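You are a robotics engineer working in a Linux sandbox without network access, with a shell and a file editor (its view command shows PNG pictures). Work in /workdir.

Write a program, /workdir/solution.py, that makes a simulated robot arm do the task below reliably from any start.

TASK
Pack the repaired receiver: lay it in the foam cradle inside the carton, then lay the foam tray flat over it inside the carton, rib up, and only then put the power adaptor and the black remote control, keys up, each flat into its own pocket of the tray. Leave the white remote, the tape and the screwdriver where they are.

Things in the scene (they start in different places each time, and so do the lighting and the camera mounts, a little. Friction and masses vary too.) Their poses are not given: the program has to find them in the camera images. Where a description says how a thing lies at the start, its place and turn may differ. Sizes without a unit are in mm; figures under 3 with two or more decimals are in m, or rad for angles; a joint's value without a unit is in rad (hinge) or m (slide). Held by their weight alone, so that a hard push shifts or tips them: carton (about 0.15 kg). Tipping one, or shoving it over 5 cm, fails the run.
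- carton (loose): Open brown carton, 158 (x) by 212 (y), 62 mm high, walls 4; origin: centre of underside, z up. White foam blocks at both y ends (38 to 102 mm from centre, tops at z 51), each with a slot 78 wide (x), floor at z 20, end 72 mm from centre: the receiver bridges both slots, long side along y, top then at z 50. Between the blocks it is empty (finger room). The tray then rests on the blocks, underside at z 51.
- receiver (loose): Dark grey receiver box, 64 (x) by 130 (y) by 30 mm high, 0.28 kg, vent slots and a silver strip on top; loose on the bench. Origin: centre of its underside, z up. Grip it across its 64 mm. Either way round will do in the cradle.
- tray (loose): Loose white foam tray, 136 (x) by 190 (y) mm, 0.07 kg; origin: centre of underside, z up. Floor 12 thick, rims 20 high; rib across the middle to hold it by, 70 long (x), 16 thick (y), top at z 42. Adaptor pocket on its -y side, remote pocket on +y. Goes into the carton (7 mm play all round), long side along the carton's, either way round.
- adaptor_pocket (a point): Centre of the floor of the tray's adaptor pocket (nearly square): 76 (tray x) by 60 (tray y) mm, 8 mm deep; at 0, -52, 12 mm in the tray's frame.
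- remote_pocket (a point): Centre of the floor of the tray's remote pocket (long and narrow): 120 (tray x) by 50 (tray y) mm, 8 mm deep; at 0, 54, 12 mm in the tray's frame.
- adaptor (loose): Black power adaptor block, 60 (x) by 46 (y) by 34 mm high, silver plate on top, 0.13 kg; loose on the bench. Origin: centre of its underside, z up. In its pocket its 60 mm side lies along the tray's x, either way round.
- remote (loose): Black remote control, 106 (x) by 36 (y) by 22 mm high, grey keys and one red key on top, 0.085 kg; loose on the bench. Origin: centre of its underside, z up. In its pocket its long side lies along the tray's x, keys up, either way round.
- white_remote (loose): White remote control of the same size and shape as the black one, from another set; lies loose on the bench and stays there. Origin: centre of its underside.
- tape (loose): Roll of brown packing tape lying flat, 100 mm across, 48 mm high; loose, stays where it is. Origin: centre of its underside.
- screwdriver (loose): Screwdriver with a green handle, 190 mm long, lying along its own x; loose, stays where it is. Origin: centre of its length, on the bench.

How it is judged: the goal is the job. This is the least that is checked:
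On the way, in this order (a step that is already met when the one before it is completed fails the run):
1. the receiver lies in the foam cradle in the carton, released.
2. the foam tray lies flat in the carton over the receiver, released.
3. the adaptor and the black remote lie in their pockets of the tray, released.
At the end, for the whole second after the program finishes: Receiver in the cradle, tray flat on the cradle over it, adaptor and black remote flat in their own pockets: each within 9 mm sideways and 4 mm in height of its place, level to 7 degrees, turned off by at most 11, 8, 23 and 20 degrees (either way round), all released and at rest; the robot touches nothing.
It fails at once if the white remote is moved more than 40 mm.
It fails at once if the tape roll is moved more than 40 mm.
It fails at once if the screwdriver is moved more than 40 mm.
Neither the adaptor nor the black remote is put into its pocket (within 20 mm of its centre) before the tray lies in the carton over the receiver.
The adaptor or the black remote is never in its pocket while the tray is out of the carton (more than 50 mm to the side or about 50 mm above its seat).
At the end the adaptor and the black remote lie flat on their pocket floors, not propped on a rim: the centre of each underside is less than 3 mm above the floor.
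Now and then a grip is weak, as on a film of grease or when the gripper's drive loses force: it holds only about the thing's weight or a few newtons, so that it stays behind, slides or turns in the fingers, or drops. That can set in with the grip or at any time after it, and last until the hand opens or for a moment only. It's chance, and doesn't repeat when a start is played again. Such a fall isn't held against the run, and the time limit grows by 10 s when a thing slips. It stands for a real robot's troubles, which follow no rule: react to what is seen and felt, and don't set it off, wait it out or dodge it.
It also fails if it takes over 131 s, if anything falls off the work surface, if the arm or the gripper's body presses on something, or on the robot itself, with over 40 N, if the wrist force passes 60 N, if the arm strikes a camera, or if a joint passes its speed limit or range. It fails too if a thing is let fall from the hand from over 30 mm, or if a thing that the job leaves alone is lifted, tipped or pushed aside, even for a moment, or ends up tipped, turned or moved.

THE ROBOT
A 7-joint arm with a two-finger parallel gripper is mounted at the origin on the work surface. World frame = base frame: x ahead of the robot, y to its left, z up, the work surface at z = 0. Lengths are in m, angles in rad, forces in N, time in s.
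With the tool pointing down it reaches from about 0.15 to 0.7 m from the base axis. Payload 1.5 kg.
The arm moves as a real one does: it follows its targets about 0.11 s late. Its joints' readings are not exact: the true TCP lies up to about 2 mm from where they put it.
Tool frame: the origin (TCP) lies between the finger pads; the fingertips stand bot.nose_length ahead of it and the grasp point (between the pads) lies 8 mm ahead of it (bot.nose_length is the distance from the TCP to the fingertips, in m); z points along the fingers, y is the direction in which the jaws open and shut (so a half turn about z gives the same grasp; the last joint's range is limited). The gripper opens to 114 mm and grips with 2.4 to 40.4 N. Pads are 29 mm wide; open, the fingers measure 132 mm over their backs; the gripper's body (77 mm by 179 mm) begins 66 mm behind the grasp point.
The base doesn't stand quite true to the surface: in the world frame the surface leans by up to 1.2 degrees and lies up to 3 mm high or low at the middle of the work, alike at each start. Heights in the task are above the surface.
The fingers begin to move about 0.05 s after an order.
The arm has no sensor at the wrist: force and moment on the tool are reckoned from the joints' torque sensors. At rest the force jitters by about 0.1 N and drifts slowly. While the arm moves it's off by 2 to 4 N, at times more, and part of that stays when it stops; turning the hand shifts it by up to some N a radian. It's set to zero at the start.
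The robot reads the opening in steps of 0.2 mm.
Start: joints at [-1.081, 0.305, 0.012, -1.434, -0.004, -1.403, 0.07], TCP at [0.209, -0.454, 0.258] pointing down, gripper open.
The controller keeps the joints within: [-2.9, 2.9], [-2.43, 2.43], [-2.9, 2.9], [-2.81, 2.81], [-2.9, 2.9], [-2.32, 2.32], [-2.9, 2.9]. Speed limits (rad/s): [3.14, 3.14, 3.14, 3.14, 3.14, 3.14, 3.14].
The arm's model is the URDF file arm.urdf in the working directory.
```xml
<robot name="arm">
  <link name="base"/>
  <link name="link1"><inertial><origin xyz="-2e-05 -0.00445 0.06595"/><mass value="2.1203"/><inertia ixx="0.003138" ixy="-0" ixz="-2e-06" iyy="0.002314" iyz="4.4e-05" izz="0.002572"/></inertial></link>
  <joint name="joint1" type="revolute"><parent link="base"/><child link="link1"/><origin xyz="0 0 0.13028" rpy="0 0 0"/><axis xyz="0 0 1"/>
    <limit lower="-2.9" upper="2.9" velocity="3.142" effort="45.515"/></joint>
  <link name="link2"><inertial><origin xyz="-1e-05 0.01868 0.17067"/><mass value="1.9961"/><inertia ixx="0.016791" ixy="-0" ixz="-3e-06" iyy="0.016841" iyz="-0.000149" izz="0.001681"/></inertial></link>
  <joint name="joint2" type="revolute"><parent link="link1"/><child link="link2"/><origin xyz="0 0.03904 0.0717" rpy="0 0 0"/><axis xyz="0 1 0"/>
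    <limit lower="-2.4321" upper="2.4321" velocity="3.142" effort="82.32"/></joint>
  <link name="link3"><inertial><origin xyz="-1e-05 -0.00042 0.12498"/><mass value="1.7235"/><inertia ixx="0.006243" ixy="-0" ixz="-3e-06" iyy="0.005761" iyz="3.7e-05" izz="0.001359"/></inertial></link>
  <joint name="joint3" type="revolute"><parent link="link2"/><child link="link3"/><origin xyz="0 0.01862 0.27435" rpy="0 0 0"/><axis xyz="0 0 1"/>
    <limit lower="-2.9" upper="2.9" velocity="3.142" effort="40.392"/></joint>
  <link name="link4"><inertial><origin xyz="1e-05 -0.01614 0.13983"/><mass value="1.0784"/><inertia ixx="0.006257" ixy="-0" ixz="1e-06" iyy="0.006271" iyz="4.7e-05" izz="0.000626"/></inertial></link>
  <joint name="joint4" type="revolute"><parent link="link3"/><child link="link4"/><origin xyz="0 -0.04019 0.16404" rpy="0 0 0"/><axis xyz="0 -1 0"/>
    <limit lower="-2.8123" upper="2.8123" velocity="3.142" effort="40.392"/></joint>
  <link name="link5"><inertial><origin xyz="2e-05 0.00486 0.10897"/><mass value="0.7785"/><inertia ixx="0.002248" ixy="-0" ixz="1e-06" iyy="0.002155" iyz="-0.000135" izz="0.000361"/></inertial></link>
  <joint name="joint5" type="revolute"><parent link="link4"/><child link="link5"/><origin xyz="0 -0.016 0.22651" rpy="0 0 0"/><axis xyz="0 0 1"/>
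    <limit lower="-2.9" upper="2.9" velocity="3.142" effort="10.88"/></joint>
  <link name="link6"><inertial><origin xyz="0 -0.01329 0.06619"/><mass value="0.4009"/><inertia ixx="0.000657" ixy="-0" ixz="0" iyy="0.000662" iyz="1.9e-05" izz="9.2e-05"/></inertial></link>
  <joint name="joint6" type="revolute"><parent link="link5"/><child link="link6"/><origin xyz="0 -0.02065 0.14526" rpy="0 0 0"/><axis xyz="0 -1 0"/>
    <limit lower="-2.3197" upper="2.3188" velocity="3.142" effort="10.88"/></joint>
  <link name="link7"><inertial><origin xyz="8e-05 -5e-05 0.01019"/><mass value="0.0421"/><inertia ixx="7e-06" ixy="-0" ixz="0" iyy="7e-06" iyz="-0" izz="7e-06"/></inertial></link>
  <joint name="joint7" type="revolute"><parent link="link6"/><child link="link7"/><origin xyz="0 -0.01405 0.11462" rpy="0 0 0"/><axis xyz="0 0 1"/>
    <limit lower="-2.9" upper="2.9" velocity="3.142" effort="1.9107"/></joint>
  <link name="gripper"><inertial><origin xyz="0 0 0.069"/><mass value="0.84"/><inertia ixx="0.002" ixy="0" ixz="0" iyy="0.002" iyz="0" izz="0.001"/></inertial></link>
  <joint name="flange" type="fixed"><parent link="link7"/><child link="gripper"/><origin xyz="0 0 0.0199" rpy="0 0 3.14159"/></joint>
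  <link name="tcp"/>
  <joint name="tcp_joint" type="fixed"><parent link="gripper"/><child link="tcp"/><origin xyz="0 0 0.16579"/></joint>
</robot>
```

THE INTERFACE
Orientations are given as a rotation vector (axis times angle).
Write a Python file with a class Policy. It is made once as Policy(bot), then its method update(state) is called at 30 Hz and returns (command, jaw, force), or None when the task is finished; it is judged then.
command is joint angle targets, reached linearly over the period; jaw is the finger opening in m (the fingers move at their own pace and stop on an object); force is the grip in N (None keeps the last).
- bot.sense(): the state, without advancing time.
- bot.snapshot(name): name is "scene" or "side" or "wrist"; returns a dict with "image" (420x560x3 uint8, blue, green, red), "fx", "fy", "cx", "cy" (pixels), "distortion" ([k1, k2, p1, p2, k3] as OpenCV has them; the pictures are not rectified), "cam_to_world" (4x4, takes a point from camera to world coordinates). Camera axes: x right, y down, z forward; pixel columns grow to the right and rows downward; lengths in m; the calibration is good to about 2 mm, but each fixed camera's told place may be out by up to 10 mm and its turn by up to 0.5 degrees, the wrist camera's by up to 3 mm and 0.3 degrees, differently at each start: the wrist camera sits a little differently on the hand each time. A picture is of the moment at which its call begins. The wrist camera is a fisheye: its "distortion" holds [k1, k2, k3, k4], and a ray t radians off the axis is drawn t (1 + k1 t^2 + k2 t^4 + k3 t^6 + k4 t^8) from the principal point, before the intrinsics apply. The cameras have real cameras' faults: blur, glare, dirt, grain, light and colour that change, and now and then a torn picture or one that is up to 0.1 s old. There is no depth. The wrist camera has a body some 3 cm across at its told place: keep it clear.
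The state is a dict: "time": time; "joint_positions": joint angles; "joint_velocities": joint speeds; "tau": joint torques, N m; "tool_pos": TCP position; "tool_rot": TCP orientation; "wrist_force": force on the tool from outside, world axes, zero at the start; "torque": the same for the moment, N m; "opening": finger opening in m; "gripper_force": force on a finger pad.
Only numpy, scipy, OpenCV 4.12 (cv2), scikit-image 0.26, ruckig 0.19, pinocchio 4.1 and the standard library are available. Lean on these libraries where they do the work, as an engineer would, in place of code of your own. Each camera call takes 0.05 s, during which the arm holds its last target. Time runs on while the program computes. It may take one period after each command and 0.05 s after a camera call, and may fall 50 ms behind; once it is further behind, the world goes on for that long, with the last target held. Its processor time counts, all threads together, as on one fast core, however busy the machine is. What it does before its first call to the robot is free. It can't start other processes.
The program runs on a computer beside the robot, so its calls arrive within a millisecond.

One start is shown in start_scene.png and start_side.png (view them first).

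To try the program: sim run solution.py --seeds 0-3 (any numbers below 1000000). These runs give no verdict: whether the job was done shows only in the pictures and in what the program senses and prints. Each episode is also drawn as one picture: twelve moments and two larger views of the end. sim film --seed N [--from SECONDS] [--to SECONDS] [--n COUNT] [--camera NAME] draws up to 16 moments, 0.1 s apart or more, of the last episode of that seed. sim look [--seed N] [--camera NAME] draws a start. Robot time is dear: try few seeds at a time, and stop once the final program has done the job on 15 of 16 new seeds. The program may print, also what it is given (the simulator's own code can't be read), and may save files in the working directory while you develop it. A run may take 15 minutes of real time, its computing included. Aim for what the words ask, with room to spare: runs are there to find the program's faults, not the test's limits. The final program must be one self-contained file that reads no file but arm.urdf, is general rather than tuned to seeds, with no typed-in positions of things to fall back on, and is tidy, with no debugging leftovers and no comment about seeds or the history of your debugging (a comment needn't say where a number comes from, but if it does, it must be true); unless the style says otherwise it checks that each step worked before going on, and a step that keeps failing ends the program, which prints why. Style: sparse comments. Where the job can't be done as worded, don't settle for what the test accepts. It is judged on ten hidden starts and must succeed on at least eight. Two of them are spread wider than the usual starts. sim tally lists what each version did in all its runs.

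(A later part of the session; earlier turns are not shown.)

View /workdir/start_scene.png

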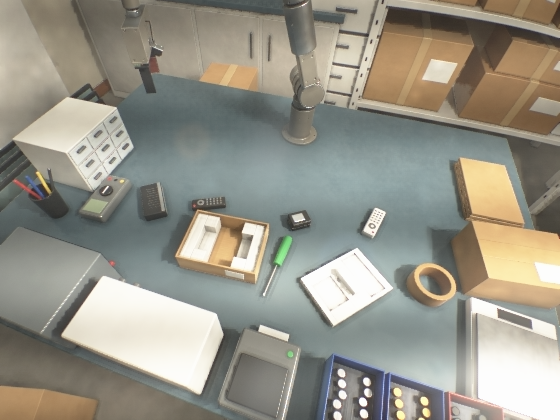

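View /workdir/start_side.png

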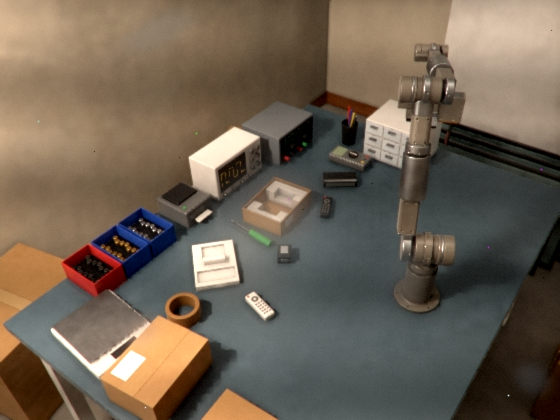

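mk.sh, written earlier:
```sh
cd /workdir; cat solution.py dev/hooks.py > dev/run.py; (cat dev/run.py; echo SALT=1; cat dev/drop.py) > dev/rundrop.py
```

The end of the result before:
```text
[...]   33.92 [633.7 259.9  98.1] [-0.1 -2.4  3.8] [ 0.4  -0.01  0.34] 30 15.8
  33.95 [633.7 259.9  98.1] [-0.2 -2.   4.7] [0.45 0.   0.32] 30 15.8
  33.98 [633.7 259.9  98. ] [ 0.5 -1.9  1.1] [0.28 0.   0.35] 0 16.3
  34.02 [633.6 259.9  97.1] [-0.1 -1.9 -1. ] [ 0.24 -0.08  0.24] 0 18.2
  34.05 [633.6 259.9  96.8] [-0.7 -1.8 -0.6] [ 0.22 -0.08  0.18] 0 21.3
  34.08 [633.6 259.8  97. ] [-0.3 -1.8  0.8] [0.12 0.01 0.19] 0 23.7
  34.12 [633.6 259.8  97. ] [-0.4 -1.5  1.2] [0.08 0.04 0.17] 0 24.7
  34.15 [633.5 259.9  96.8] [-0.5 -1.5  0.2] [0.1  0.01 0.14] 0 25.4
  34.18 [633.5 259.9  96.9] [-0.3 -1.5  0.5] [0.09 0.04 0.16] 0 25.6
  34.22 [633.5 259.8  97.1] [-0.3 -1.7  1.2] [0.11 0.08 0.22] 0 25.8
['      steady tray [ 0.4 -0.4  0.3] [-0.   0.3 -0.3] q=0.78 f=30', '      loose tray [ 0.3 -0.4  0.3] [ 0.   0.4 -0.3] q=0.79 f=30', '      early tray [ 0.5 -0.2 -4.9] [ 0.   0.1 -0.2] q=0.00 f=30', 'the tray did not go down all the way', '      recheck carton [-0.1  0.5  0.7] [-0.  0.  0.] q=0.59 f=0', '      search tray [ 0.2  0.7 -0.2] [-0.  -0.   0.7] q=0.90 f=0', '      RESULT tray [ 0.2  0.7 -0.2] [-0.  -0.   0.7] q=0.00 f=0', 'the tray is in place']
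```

```bash
cd /workdir && cat -n solution.py | sed -n 1,560p
```

```bash
cd /workdir && cat -n solution.py | sed -n 560,1100p
```

```bash
cd /workdir && cat dev/mk.sh dev/hooks.py dev/drop.py dev/lib.py dev/t9.py dev/t7.py; sim tally
```

```text
     1	"""Pack the receiver, the tray, the adaptor and the black remote into the carton.
     2	
     3	Things are found by fitting box models to the edges in wrist camera pictures."""
     4	import cv2
     5	import numpy as np
     6	import pinocchio as pin
     7	from ruckig import InputParameter, Ruckig, Trajectory
     8	from scipy.interpolate import CubicSpline
     9	from scipy.ndimage import distance_transform_edt
    10	from skimage.feature import peak_local_max
    11	
    12	cv2.setNumThreads(1)
    13	inv = np.linalg.inv
    14	
    15	MM = 1e-3
    16	PERIOD = 1 / 30
    17	OPEN = 0.114
    18	GRIP = 30.0
    19	MARGIN = 0.0022
    20	REACH = 0.78
    21	BENCH = ((0.12, -0.6), (0.8, 0.6))
    22	BODY_ROW = 305  # the gripper's body fills the wrist picture below this row
    23	TRAY_SLAB = (0.136, 0.19, 0.02)
    24	CLOSE = (0.004, 0.001, 0.003, 0.04)  # doubt of a known pose: sideways, height, tilt, yaw
    25	# Hand poses (radius, bearing, height, twist) to look the bench over from; the second round only if in doubt.
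    26	SURVEYS = [[(0.48, -0.55, 0.24, -1.3), (0.52, -0.42, 0.28, 0), (0.50, 0, 0.28, 0), (0.52, 0.42, 0.28, 0),
    27	            (0.48, 0.55, 0.24, 1.3), (0.44, -0.05, 0.24, 1.3)],
    28	           [(0.40, 0.85, 0.24, 0), (0.56, 0.35, 0.22, -1.0), (0.32, 0, 0.24, 0), (0.56, -0.35, 0.22, 1.0),
    29	            (0.40, -0.85, 0.24, 0)]]
    30	# In packing order: what each thing goes into, and where.
    31	SEATS = {
    32	    "receiver": ("carton", (0, 0, 0.020)),
    33	    "tray": ("carton", (0, 0, 0.051)),
    34	    "adaptor": ("tray", (0, -0.052, 0.012)),
    35	    "remote": ("tray", (0, 0.054, 0.012)),
    36	}
    37	
    38	
    39	def frame(pos=(0, 0, 0), rotvec=(0, 0, 0)):
    40	    T = np.eye(4)
    41	    T[:3, :3] = cv2.Rodrigues(np.array(rotvec, float))[0]
    42	    T[:3, 3] = pos
    43	    return T
    44	
    45	
    46	def turn(yaw):
    47	    return frame(rotvec=(0, 0, yaw))
    48	
    49	
    50	def apply(T, points):
    51	    return points @ T[:3, :3].T + T[:3, 3]
    52	
    53	
    54	def yaw_of(T):
    55	    return np.arctan2(T[1, 0], T[0, 0])
    56	
    57	
    58	def tilt_of(T):
    59	    return np.arccos(np.clip(T[2, 2], -1, 1))
    60	
    61	
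    62	def lattice(*axes):
    63	    return np.stack(np.meshgrid(*axes), -1).reshape(-1, len(axes))
    64	
    65	
    66	
    67	class Shape:
    68	    """Abutting boxes (x0, x1, y0, y1, z0, z1) with rounded edges and outlines drawn on top, in mm."""
    69	
    70	    def __init__(self, boxes, marks=(), radius=0.0, step=6):
    71	        b = np.array(boxes, float).reshape(-1, 3, 2) * MM
    72	        self.lo, self.hi = b[..., 0], b[..., 1]
    73	        self.size = self.hi.max(0) - self.lo.min(0)
    74	        self.centre = np.array([0, 0, self.size[2] / 2])
    75	        self.radius, self.step = radius * MM, step * MM
    76	        points, along = self._edges()
    77	        filled = 0
    78	        for s, t in ((1, 1), (1, -1), (-1, 1), (-1, -1)):
    79	            probe = points + 2e-4 * (s * np.roll(along, 1, 1) + t * np.roll(along, 2, 1))
    80	            filled = filled + ((probe[:, None] > self.lo) & (probe[:, None] < self.hi)).all(2).any(1)
    81	        points, along = points[filled % 2 == 1], along[filled % 2 == 1]
    82	        first = np.unique(points.round(4), axis=0, return_index=True)[1]
    83	        points, along = points[first], along[first]
    84	        self.outward = np.sign(points - self.centre) * (1 - along) / np.sqrt(2)
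    85	        for mark in marks:
    86	            corners = np.column_stack([mark * MM, np.full(len(mark), self.size[2])])
    87	            for a, b in zip(corners, np.roll(corners, 1, 0)):
    88	                n = max(int(np.linalg.norm(b - a) / self.step), 1)
    89	                points = np.vstack([points, a + (np.arange(n)[:, None] + 0.5) / n * (b - a)])
    90	                along = np.vstack([along, np.tile((b - a) / np.linalg.norm(b - a), (n, 1))])
    91	        self.points, self.along = points, along
    92	        if marks:
    93	            top = lattice(*[np.arange(-s / 2 + 0.004, s / 2 - 0.0035, 0.002) for s in self.size[:2]], [self.size[2]])
    94	            depth = np.array([[cv2.pointPolygonTest(np.float32(m), p[:2] / MM, True) for p in top] for m in marks])
    95	            clear, marked = np.abs(depth).min(0) > 1.2, (depth > 0).sum(0) == 1
    96	            self.marked, self.plain = top[clear & marked], top[clear & ~marked]
    97	
    98	    def contour(self, eye):
    99	        """The edge points, moved to where the rounding shows them from the eye."""
   100	        points, n = self.points.copy(), len(self.outward)
   101	        if self.radius:
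   102	            graze = np.cross(self.along[:n], eye - points[:n])
   103	            graze /= np.linalg.norm(graze, axis=1, keepdims=True)
   104	            facing = (graze * self.outward).sum(1, keepdims=True)
   105	            normal = np.where(np.abs(facing) > 0.65, graze * np.sign(facing), self.outward)
   106	            points[:n] += self.radius * (normal - np.sqrt(2) * self.outward)
   107	        return points
   108	
   109	    def _edges(self):
   110	        points, along = [], []
   111	        for lo, hi in zip(self.lo, self.hi):
   112	            for k in range(3):
   113	                n = int((hi[k] - lo[k]) / self.step)
   114	                axes = [(lo[i], hi[i]) for i in range(3)]
   115	                axes[k] = lo[k] + (np.arange(n) + 0.5) / max(n, 1) * (hi[k] - lo[k])
   116	                p = lattice(*axes)
   117	                points.append(p)
   118	                along.append(np.tile(np.eye(3)[k], (len(p), 1)))
   119	        return np.vstack(points), np.vstack(along)
   120	
   121	    def lying(self, face):
   122	        """Its pose on a plane when turned by face, and its size that way up."""
   123	        size = np.abs(face[:3, :3]) @ self.size
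   124	        return frame((0, 0, size[2] / 2)) @ face @ frame(-self.centre), size
   125	
   126	    def touches(self, pose, points, margin):
   127	        p = apply(inv(pose), points)
   128	        p = p[(np.abs(p - self.centre) < self.size / 2 + margin).all(1), None]
   129	        return ((p > self.lo - margin) & (p < self.hi + margin)).all(2).any()
   130	
   131	    def hides(self, pose, eye, points):
   132	        to_own = inv(pose)
   133	        p = apply(to_own, points)
   134	        ray = 1 / (apply(to_own, eye) - p + 1e-9)
   135	        enter, leave = 0.0, 1.0
   136	        for k in range(3):
   137	            a = (self.lo[:, k, None] + 2e-4 - p[:, k]) * ray[:, k]
   138	            b = (self.hi[:, k, None] - 2e-4 - p[:, k]) * ray[:, k]
   139	            enter, leave = np.maximum(enter, np.minimum(a, b)), np.minimum(leave, np.maximum(a, b))
   140	        return (enter < leave).any(0)
   141	
   142	
   143	def block(x, y, z):
   144	    return (-x / 2, x / 2, -y / 2, y / 2, 0, z)
   145	
   146	
   147	def rectangle(x, y, width, height):
   148	    return np.array([(1, 1), (-1, 1), (-1, -1), (1, -1)]) * (width / 2, height / 2) + (x, y)
   149	
   150	
   151	def circle(x, y, radius):
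   152	    angles = np.linspace(0, 2 * np.pi, 4 + int(radius), endpoint=False)
   153	    return radius * np.column_stack([np.cos(angles), np.sin(angles)]) + (x, y)
   154	
   155	
   156	def mirrored(boxes):
   157	    return boxes + [(-x1, -x0, -y1, -y0, z0, z1) for x0, x1, y0, y1, z0, z1 in boxes]
   158	
   159	
   160	SHAPES = {
   161	    "carton": Shape([(-75, 75, -102, 102, 0, 4)] + mirrored([
   162	        (75, 79, -102, 102, 0, 62), (-79, 79, 102, 106, 0, 62), (-75, 75, 72, 102, 4, 51),
   163	        (-75, -39, 38, 72, 4, 51), (39, 75, 38, 72, 4, 51), (-39, 39, 38, 72, 4, 20)]), step=8),
   164	    "tray": Shape([
   165	        block(136, 190, 12), (-68, 68, -95, -82, 12, 20), (-68, 68, -22, 29, 12, 20), (-68, 68, 79, 95, 12, 20),
   166	        (-68, -38, -82, -22, 12, 20), (38, 68, -82, -22, 12, 20), (-68, -60, 29, 79, 12, 20),
   167	        (60, 68, 29, 79, 12, 20), (-35, 35, -8, 8, 20, 42)], step=7),
   168	    "receiver": Shape([block(64, 130, 30)], [rectangle(-26, 0, 10, 126)], radius=2.5),
   169	    "remote": Shape([block(106, 36, 22)],
   170	                    [rectangle(x, y, 5.5, 7) for x in np.linspace(-38, 4.4, 5) for y in (-10, 0, 10)]
   171	                    + [circle(24.5, 0, 11), circle(24.5, 0, 4.5), circle(44.5, 9.5, 4.5)], radius=3.5, step=5),
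   172	    "adaptor": Shape([block(60, 46, 34)], [rectangle(4, 0, 36, 27)], radius=3, step=4),
   173	}
   174	DARK = ("receiver", "remote", "adaptor")
   175	FACES = [frame(rotvec=np.pi / 2 * np.array(r))
   176	         for r in ((0, 0, 0), (2, 0, 0), (1, 0, 0), (-1, 0, 0), (0, 1, 0), (0, -1, 0))]
   177	
   178	
   179	def hand_shape(opening):
   180	    """The fingers and their slides in the tool frame."""
   181	    h = opening / MM / 2
   182	    return Shape(mirrored([(-14, 14, h + 0.5, h + 11, -60, 21), (-17, 17, h, h + 60, -75, -55)]), step=500)
   183	
   184	
   185	def hand_points(opening, nose):
   186	    """Points on the fingers, the gripper's body and the camera, in the tool frame."""
   187	    y = opening / 2 + np.array([0, 0.009])
   188	    fingers = lattice(np.linspace(-0.013, 0.013, 4), [*y, *-y], np.linspace(nose, -0.055, 10))
   189	    body = lattice(np.linspace(-0.039, 0.039, 9), np.linspace(-0.09, 0.09, 15), (-0.057, -0.08))
   190	    return np.vstack([fingers, body, lattice((0.065, 0.098), (-0.017, 0.017), (-0.129, -0.163))])
   191	
   192	
   193	class View:
   194	    """A rectified picture with the pose it was taken from."""
   195	    maps = {}
   196	
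   197	    def __init__(self, name, shots, tool, opening):
   198	        shot = shots[-1]
   199	        self.wrist = name == "wrist"
   200	        self.told, self.tool = np.array(shot["cam_to_world"]), tool
   201	        self.hand = hand_shape(opening)
   202	        self.K = np.array([[shot["fx"], 0, shot["cx"]], [0, shot["fy"], shot["cy"]], [0, 0, 1]])
   203	        size = shot["image"].shape[1::-1]
   204	        if name not in self.maps:
   205	            make = cv2.fisheye.initUndistortRectifyMap if self.wrist else cv2.initUndistortRectifyMap
   206	            self.maps[name] = make(self.K, np.array(shot["distortion"], float), np.eye(3), self.K, size, cv2.CV_32FC1)
   207	        a, b, c = (s["image"] for s in shots)
   208	        median = np.maximum(np.minimum(a, b), np.minimum(np.maximum(a, b), c)).astype(np.float32)
   209	        self.image = cv2.remap(median, *self.maps[name], cv2.INTER_CUBIC, borderMode=cv2.BORDER_REPLICATE)
   210	        self.smooth = cv2.GaussianBlur(self.image, (0, 0), 0.6)
   211	        self.size = np.array([size[0], BODY_ROW if self.wrist else size[1]])
   212	
   213	    def pose(self, mount):
   214	        return self.told @ mount if self.wrist else self.told
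   215	
   216	    def project(self, camera, points):
   217	        p = (points - camera[:3, 3]) @ (camera[:3, :3] @ self.K.T)
   218	        return p[..., :2] / np.maximum(p[..., 2:], 1e-3)
   219	
   220	    def sees(self, camera, points, bodies=()):
   221	        px = self.project(camera, points)
   222	        ok = ((px > 5) & (px < self.size - 6)).all(1)
   223	        for shape, pose in [(self.hand, self.tool), *bodies]:
   224	            ok[ok] = ~shape.hides(pose, camera[:3, 3], points[ok])
   225	        return ok
   226	
   227	    def colours(self, px):
   228	        return cv2.remap(self.smooth, px.astype(np.float32), None, cv2.INTER_LINEAR, borderMode=cv2.BORDER_REPLICATE)
   229	
   230	
   231	def magnitude(colours):
   232	    return np.sqrt(np.einsum("ijk,ijk->ij", colours, colours) / 3)
   233	
   234	
   235	class Traces:
   236	    """The picture edges found across each visible model edge point of one body in one view."""
   237	
   238	    def __init__(self, view, camera, shape, pose, bodies, reach):
   239	        self.view = view
   240	        ok = view.sees(camera, apply(pose, shape.points), bodies)
   241	        points = shape.contour(apply(inv(pose), camera[:3, 3]))[ok]
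   242	        px = view.project(camera, apply(pose, points))
   243	        tangent = view.project(camera, apply(pose, points + MM * shape.along[ok])) - px
   244	        length = np.linalg.norm(tangent, axis=1)
   245	        self.scale = view.K[0, 0] * MM / max((pose[:3, 3] - camera[:3, 3]) @ camera[:3, 2], 0.1)
   246	        clear = length > 0.35 * self.scale
   247	        self.points, self.px = points[clear], px[clear]
   248	        self.count = len(self.px)
   249	        if not self.count:
   250	            return
   251	        tangent = tangent[clear] / length[clear, None]
   252	        self.normal = tangent[:, ::-1] * (1, -1)
   253	        n = int(reach / MM * self.scale / 0.7) + 4
   254	        offsets = np.arange(-n, n + 1) * 0.7
   255	        line = self.px[:, None] + offsets[:, None] * self.normal[:, None]
   256	        before, on, after = (view.colours(line + t * tangent[:, None]) for t in (-1.2, 0, 1.2))
   257	        profile = (before + on + after) / 3
   258	        slope = magnitude(profile[:, 2:] - profile[:, :-2]) / 1.4
   259	        askew = magnitude(after - before)[:, 2:-2] / 2.4
   260	        left, mid, right = slope[:, :-2], slope[:, 1:-1], slope[:, 2:]
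   261	        strength = mid ** 2 / (mid ** 2 + 4 * askew ** 2 + 2.5 ** 2) * (0.5 + mid / (mid + 20))
   262	        strength *= (mid >= left) & (mid > right)
   263	        where = offsets[2:-2] + 0.35 * np.clip((left - right) / np.minimum(left - 2 * mid + right, -1e-6), -1, 1)
   264	        best = np.argsort(-strength, axis=1)[:, :4]
   265	        self.strength, self.where = np.take_along_axis(strength, best, 1), np.take_along_axis(where, best, 1)
   266	
   267	    def shift(self, camera, pose):
   268	        return ((self.view.project(camera, apply(pose, self.points)) - self.px) * self.normal).sum(1)
   269	
   270	
   271	def fit(views, shapes, build, sigma, reach=0.008, others=(), rounds=2):
   272	    """Fit x, with prior N(0, sigma), so that the edges of the shapes meet those in the views.
   273	
   274	    build(x) gives the shapes' poses and the wrist camera's mount correction.
   275	    Returns x and, for each shape, the share of its visible edges found and their number."""
   276	    sigma = np.array(sigma, float)
   277	    x = np.zeros(len(sigma))
   278	    for _ in range(rounds):
   279	        poses, mount = build(x)
   280	        bodies = list(zip(shapes, poses))
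   281	        traces = [(i, Traces(v, v.pose(mount), *bodies[i], [bodies[i], *others], reach))
   282	                  for v in views for i in range(len(shapes))]
   283	        traces = [(i, t) for i, t in traces if t.count]
   284	        if not traces:
   285	            return x, np.zeros(len(shapes)), np.zeros(len(shapes))
   286	        J = []
   287	        for unit in np.diag(sigma):
   288	            poses, mount = build(x + 0.01 * unit)
   289	            J.append(np.concatenate([t.shift(t.view.pose(mount), poses[i]) for i, t in traces]) / 0.01)
   290	        J = np.array(J).T
   291	        strength = np.vstack([t.strength for _, t in traces])
   292	        where = np.vstack([t.where for _, t in traces])
   293	        scale = np.concatenate([np.full(t.count, t.scale) for _, t in traces])
   294	        step = np.zeros(len(x))
   295	        for spread in np.geomspace(reach / MM / 2, 0.5, 12):
   296	            width = np.hypot(spread * scale, 0.5)
   297	            miss = where - (J @ step)[:, None]
   298	            like = strength * np.exp(-0.5 * (miss / width[:, None]) ** 2)
   299	            share = like / (like.sum(1, keepdims=True) + 0.25)
   300	            weight = share.sum(1) / width ** 2 / 6
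   301	            pull = (share * miss).sum(1) / width ** 2 / 6
   302	            step += np.linalg.solve((J.T * weight) @ J + np.eye(len(x)), J.T @ pull - x / sigma - step)
   303	        x = x + step * sigma
   304	        reach = max(reach / 2, 0.003)
   305	    found = np.minimum(strength, 0.8) / 0.8 * np.exp(-0.5 * (miss / np.hypot(scale, 0.7)[:, None]) ** 2)
   306	    owner = np.concatenate([np.full(t.count, i) for i, t in traces])
   307	    count = np.bincount(owner, minlength=len(shapes))
   308	    return x, np.bincount(owner, found.max(1), len(shapes)) / np.maximum(count, 1), count
   309	
   310	
   311	def outlines(views, mount, plane, size, area, count):
   312	    """Poses on the plane where the views agree on the top of a box of this size."""
   313	    cell = 0.004
   314	    lo, hi = np.array(area)
   315	    nx, ny = ((hi - lo) / cell).astype(int)
   316	    grid = np.dstack([*np.meshgrid(lo[0] + cell * np.arange(nx), lo[1] + cell * np.arange(ny)),
   317	                      np.full((ny, nx), size[2])])
   318	    grid = apply(plane, grid)
   319	    field, total = np.zeros((ny, nx, 2), np.float32), np.zeros((ny, nx), np.float32)
   320	    coarse = grid[::3, ::3]
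   321	    for v in views:
   322	        camera = v.pose(mount)
   323	        seen = v.sees(camera, coarse.reshape(-1, 3)).reshape(coarse.shape[:2]).astype(np.uint8)
   324	        seen = cv2.resize(cv2.erode(seen, None), (nx, ny), interpolation=cv2.INTER_NEAREST)
   325	        top = v.colours(v.project(camera, grid))
   326	        gx, gy = cv2.Sobel(top, -1, 1, 0, scale=1 / 8), cv2.Sobel(top, -1, 0, 1, scale=1 / 8)
   327	        xx, yy, xy = (cv2.transform(g, np.ones((1, 3)) / 3) for g in (gx * gx, gy * gy, gx * gy))
   328	        field += np.dstack([xx - yy, 2 * xy]) * (seen / (xx + yy + 5.0 ** 2))[..., None]
   329	        total += seen
   330	    field /= (total + 0.5)[..., None]
   331	    a, b = size[0] / 2, size[1] / 2
   332	    n = int(np.hypot(a, b) / cell) + 3
   333	    X, Y = np.meshgrid(*[np.arange(-n, n + 1) * cell] * 2)
   334	    best, best_yaw = np.full((ny, nx), -1, np.float32), np.zeros((ny, nx))
   335	    for yaw in np.arange(0, np.pi, 0.008 / np.hypot(a, b)):
   336	        c, s = np.cos(yaw), np.sin(yaw)
   337	        u, v = np.abs(c * X + s * Y), np.abs(c * Y - s * X)
   338	        ends = np.exp(-0.5 * ((u - a) / 0.0025) ** 2) * (v < b)
   339	        sides = np.exp(-0.5 * ((v - b) / 0.0025) ** 2) * (u < a)
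   340	        aligned = field @ np.float32([np.cos(2 * yaw), np.sin(2 * yaw)])
   341	        score = cv2.filter2D(aligned, -1, np.float32(ends / ends.sum() - sides / sides.sum()),
   342	                             borderType=cv2.BORDER_CONSTANT)
   343	        best_yaw[score > best] = yaw
   344	        best = np.maximum(best, score)
   345	    peaks = peak_local_max(best, min_distance=2, num_peaks=count, exclude_border=False)
   346	    return [plane @ frame((*(lo + cell * np.array([c, r])), 0), (0, 0, best_yaw[r, c])) for r, c in peaks]
   347	
   348	
   349	def darkness(views, mount, shape, pose):
   350	    """From -1, for a top much lighter than its surroundings, to 1."""
   351	    up = np.abs(pose[2, :3]).argmax()
   352	    unit = np.roll(lattice([0], *[np.linspace(-1, 1, 11)] * 2), up, 1)
   353	    rim = unit[np.abs(unit).max(1) == 1]
   354	    top = shape.centre + np.eye(3)[up] * np.sign(pose[2, up]) * shape.size / 2
   355	    inner = apply(pose, unit * (shape.size / 2 - 0.004) + top)
   356	    outer = apply(pose, rim * (shape.size / 2 + 0.015) + top)
   357	    votes = []
   358	    for v in views:
   359	        camera = v.pose(mount)
   360	        if v.sees(camera, inner).mean() > 0.9:
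   361	            a, b = (v.colours(v.project(camera, p)[None]).mean(2) for p in (inner, outer))
   362	            votes.append(np.tanh((np.percentile(b, 60) - np.percentile(a, 35)) / 30))
   363	    return np.mean(votes) if votes else 0.0
   364	
   365	
   366	def marking(views, mount, shape, pose):
   367	    """From -1, where the top shows none of its marks, to 1; 0 if no view faces the top."""
   368	    votes = []
   369	    for v in views:
   370	        camera = v.pose(mount)
   371	        eye = apply(inv(pose), camera[:3, 3])
   372	        marked, plain = (p[v.sees(camera, p)] for p in (apply(pose, shape.marked), apply(pose, shape.plain)))
   373	        if eye[2] > 0.4 * np.linalg.norm(eye) and len(marked) > len(shape.marked) / 2 and len(plain):
   374	            a, b = (np.median(v.colours(v.project(camera, p)[None]).mean(2)) for p in (marked, plain))
   375	            votes.append(2 * np.tanh(abs(a - b) / 25) - 1)
   376	    return np.mean(votes) if votes else 0.0
   377	
   378	
   379	class Clutter:
   380	    """Where the bench is covered by things that have no model here, judged by its colour."""
   381	    CELL = 0.004
   382	
   383	    def __init__(self):
   384	        self.lo, hi = np.array(BENCH)
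   385	        xs, ys = (np.arange(a, b, self.CELL) for a, b in zip(self.lo, hi))
   386	        self.grid = np.dstack([*np.meshgrid(xs, ys), np.full((len(ys), len(xs)), 0.008)])
   387	        self.covered = np.zeros(self.grid.shape[:2], bool)
   388	        self.distance = None
   389	
   390	    def cells(self, points):
   391	        cells = ((points[:, :2] - self.lo) / self.CELL).round().astype(np.int32)
   392	        return np.clip(cells, 0, np.array(self.covered.shape[::-1], np.int32) - 1)
   393	
   394	    def footprints(self, bodies):
   395	        mask = np.zeros(self.covered.shape, np.uint8)
   396	        for shape, pose in bodies:
   397	            cv2.fillConvexPoly(mask, cv2.convexHull(self.cells(apply(pose, shape.points))), 1)
   398	        return cv2.dilate(mask, None) > 0
   399	
   400	    def update(self, views, mount, bench, bodies):
   401	        grid = apply(bench, self.grid)
   402	        looks = glare = teal = green = 0
   403	        for v in views:
   404	            camera = v.pose(mount)
   405	            seen = v.sees(camera, grid.reshape(-1, 3), bodies).reshape(self.covered.shape)
   406	            colour = v.colours(v.project(camera, grid)) + 10
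   407	            b, g, r = (colour / colour.sum(2, keepdims=True)).transpose(2, 0, 1)
   408	            hue = b + g - 2 * r
   409	            looks = looks + seen
   410	            glare = glare + (seen & (colour.min(2) > 250))
   411	            teal = teal + (seen & (hue > 0.6 * np.percentile(hue[seen], 60)))
   412	            green = green + (seen & (g - np.maximum(b, r) > 0.03))
   413	        handle = np.uint8(green > looks * 0.6)
   414	        covered = np.uint8(teal < np.clip((looks - glare) // 2, 1, 2)) | handle
   415	        covered = cv2.morphologyEx(covered, cv2.MORPH_OPEN, np.ones((3, 3)))
   416	        count, labels, stats, centres = cv2.connectedComponentsWithStats(handle)
   417	        for k in (k for k in range(1, count) if stats[k, cv2.CC_STAT_AREA] > 50):
   418	            # The screwdriver's thin shaft hardly shows: take the less teal end of the handle's axis.
   419	            axis = cv2.fitLine(cv2.findNonZero(np.uint8(labels == k)), cv2.DIST_L2, 0, 0.01, 0.01)[:2, 0]
   420	            ends = [np.int32(centres[k] + np.outer((0, way), axis) / self.CELL).tolist() for way in (-0.145, 0.145)]
   421	            rods = [cv2.line(np.zeros_like(handle), a, b, 1, 2) for a, b in ends]
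   422	            covered |= min(rods, key=lambda rod: (teal / np.maximum(looks, 1))[(rod > 0) & (looks > 0)].mean())
   423	        self.covered = np.where(looks >= 2, covered > 0, self.covered) & ~self.footprints(bodies)
   424	        self.distance = distance_transform_edt(~self.covered) * self.CELL
   425	
   426	    def hits(self, points, reach):
   427	        return (self.distance[tuple(self.cells(points).T[::-1])] <= reach).sum()
   428	
   429	    def free_spot(self, bodies, near):
   430	        room = distance_transform_edt(~(self.covered | self.footprints(bodies))) * self.CELL
   431	        radius = np.linalg.norm(self.grid, axis=2)
   432	        score = np.minimum(room, 0.13) - 0.05 * np.linalg.norm(self.grid - near, axis=2)
   433	        return self.grid.reshape(-1, 3)[np.argmax(score - (np.abs(radius - 0.4) > 0.1)), :2]
   434	
   435	
   436	class Arm:
   437	    JOINTS = [0, 1, 3, 4, 5, 6]
   438	
   439	    def __init__(self):
   440	        self.model = pin.buildModelFromUrdf("arm.urdf")
   441	        self.data = self.model.createData()
   442	        self.tcp = self.model.getFrameId("tcp")
   443	
   444	    def pose(self, q):
   445	        pin.framesForwardKinematics(self.model, self.data, q)
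   446	        return self.data.oMf[self.tcp].homogeneous
   447	
   448	    def solve(self, pose, q):
   449	        q = q.copy()
   450	        for _ in range(40):
   451	            error = pin.log6(pin.SE3(inv(self.pose(q)) @ pose)).vector
   452	            if np.abs(error).max() < 1e-5:
   453	                inside = (q > self.model.lowerPositionLimit + 0.04) & (q < self.model.upperPositionLimit - 0.04)
   454	                return q if inside.all() and q[3] < -0.15 and -2.1 < q[5] < -0.25 else None
   455	            J = pin.computeFrameJacobian(self.model, self.data, q, self.tcp)[:, self.JOINTS]
   456	            step = np.linalg.solve(J.T @ J + 1e-6 * np.eye(6), J.T @ error)
   457	            q[self.JOINTS] += step * min(1, 0.3 / np.abs(step).max())
   458	        return None
   459	
   460	    def path(self, q, goal, bow=0.0):
   461	        """Joint angles along the route to goal, or None if it is out of reach."""
   462	        knots = [q]
   463	        for pose in route(self.pose(q), goal, bow)[1:]:
   464	            knots.append(self.solve(pose, knots[-1]))
   465	            if knots[-1] is None:
   466	                return None
   467	        return np.array(knots)
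   468	
   469	
   470	DOWN = frame(rotvec=(np.pi, 0, 0))
   471	
   472	
   473	def hand_pose(radius, bearing, height, twist, lean_x=0.0, lean_y=0.0):
   474	    return turn(bearing) @ frame((radius, 0, height), (lean_x, lean_y, 0)) @ turn(twist) @ DOWN
   475	
   476	
   477	def cylindrical(pose):
   478	    bearing = np.arctan2(pose[1, 3], pose[0, 3])
   479	    own = turn(-bearing) @ pose @ DOWN
   480	    axis = np.cross((0, 0, 1), own[:3, 2])
   481	    lean = axis / np.sinc(tilt_of(own) / np.pi)
   482	    return np.array([own[0, 3], bearing, own[2, 3], yaw_of(frame(rotvec=-lean) @ own), *lean[:2]])
   483	
   484	
   485	def route(start, goal, bow=0.0):
   486	    """Poses on a line in cylindrical coordinates, its middle drawn towards the base by bow."""
   487	    steps = np.linspace(cylindrical(start), cylindrical(goal), 13)
   488	    steps[:, 0] -= bow * np.sin(np.linspace(0, np.pi, len(steps)))
   489	    return [hand_pose(*step) for step in steps]
   490	
   491	
   492	def length_of(poses):
   493	    return np.linalg.norm(np.diff([p[:3, 3] for p in poses], axis=0), axis=1).sum()
   494	
   495	
   496	def raised(pose, height):
   497	    return frame((0, 0, height)) @ pose
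   498	
   499	
   500	def backed(pose, distance):
   501	    return pose @ frame((0, 0, -distance))
   502	
   503	
   504	def grasps(name, nose):
   505	    """Yields (width, offset from the middle, tool pose in the thing's frame, [(depth, pad contact)])."""
   506	    if name == "tray":
   507	        centre, size, axes = np.array([0, 0, 0.031]), np.array([0.07, 0.016, 0.022]), [1]
   508	    else:
   509	        centre, size, axes = SHAPES[name].centre, SHAPES[name].size, range(3)
   510	    pad = lattice(np.linspace(-0.01, 0.01, 6), [0], nose - np.arange(0.002, 0.04, 0.004))
   511	    for k in (k for k in axes if size[k] < OPEN - 0.007):
   512	        square = (turn(np.pi / 2), turn(0), FACES[2])[k]
   513	        for side, pitch, offset in lattice((0, np.pi), np.radians(np.arange(0, 360, 15)), (0, -0.15, 0.15)):
   514	            aim = frame(centre) @ square @ frame(rotvec=(0, pitch, 0)) @ turn(side) @ DOWN
   515	            aim = aim @ frame((offset * np.abs(aim[:3, 0]) @ size, 0, -nose))
   516	            depths = np.arange(0.0095, -0.06, -0.002)
   517	            points = apply(aim, pad) + depths[:, None, None] * aim[:3, 2]
   518	            on = (np.abs(points - centre) < size / 2).all(2).sum(1)
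   519	            if on.max() >= 6:
   520	                yield size[k], abs(offset), aim, list(zip(depths[on >= 6], on[on >= 6]))
   521	
   522	
   523	class Failure(Exception):
   524	    """Ends the program."""
   525	
   526	
   527	class Mishap(Exception):
   528	    """A try that went wrong; astray if the thing may now lie anywhere nearby."""
   529	
   530	    def __init__(self, what, astray=True):
   531	        super().__init__(what)
   532	        self.astray = astray
   533	
   534	
   535	class Policy:
   536	    def __init__(self, bot):
   537	        self.bot = bot
   538	        self.arm = Arm()
   539	        self.state, self.q, self.jaw = None, None, OPEN
   540	        self.mount, self.bench, self.clutter = np.eye(4), np.eye(4), Clutter()
   541	        self.poses, self.packed = {}, []
   542	        self.grasp, self.width = None, None  # the tool's pose in the held thing's frame; the thing's width
   543	        self.undisturbed, self.regrips = True, 0
   544	        self.steps = self.run()
   545	
   546	    def update(self, state):
   547	        self.state = state
   548	        if self.q is None:
   549	            self.q = np.array(state["joint_positions"])
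   550	        try:
   551	            next(self.steps)
   552	        except StopIteration:
   553	            return None
   554	        except Failure as why:
   555	            self.say(f"stopped: {why}")
   556	            return None
   557	        return self.q.copy(), self.jaw, GRIP
   558	
   559	    def say(self, text):
   560	        print(f"{self.state['time']:5.1f} s  {text}")
```

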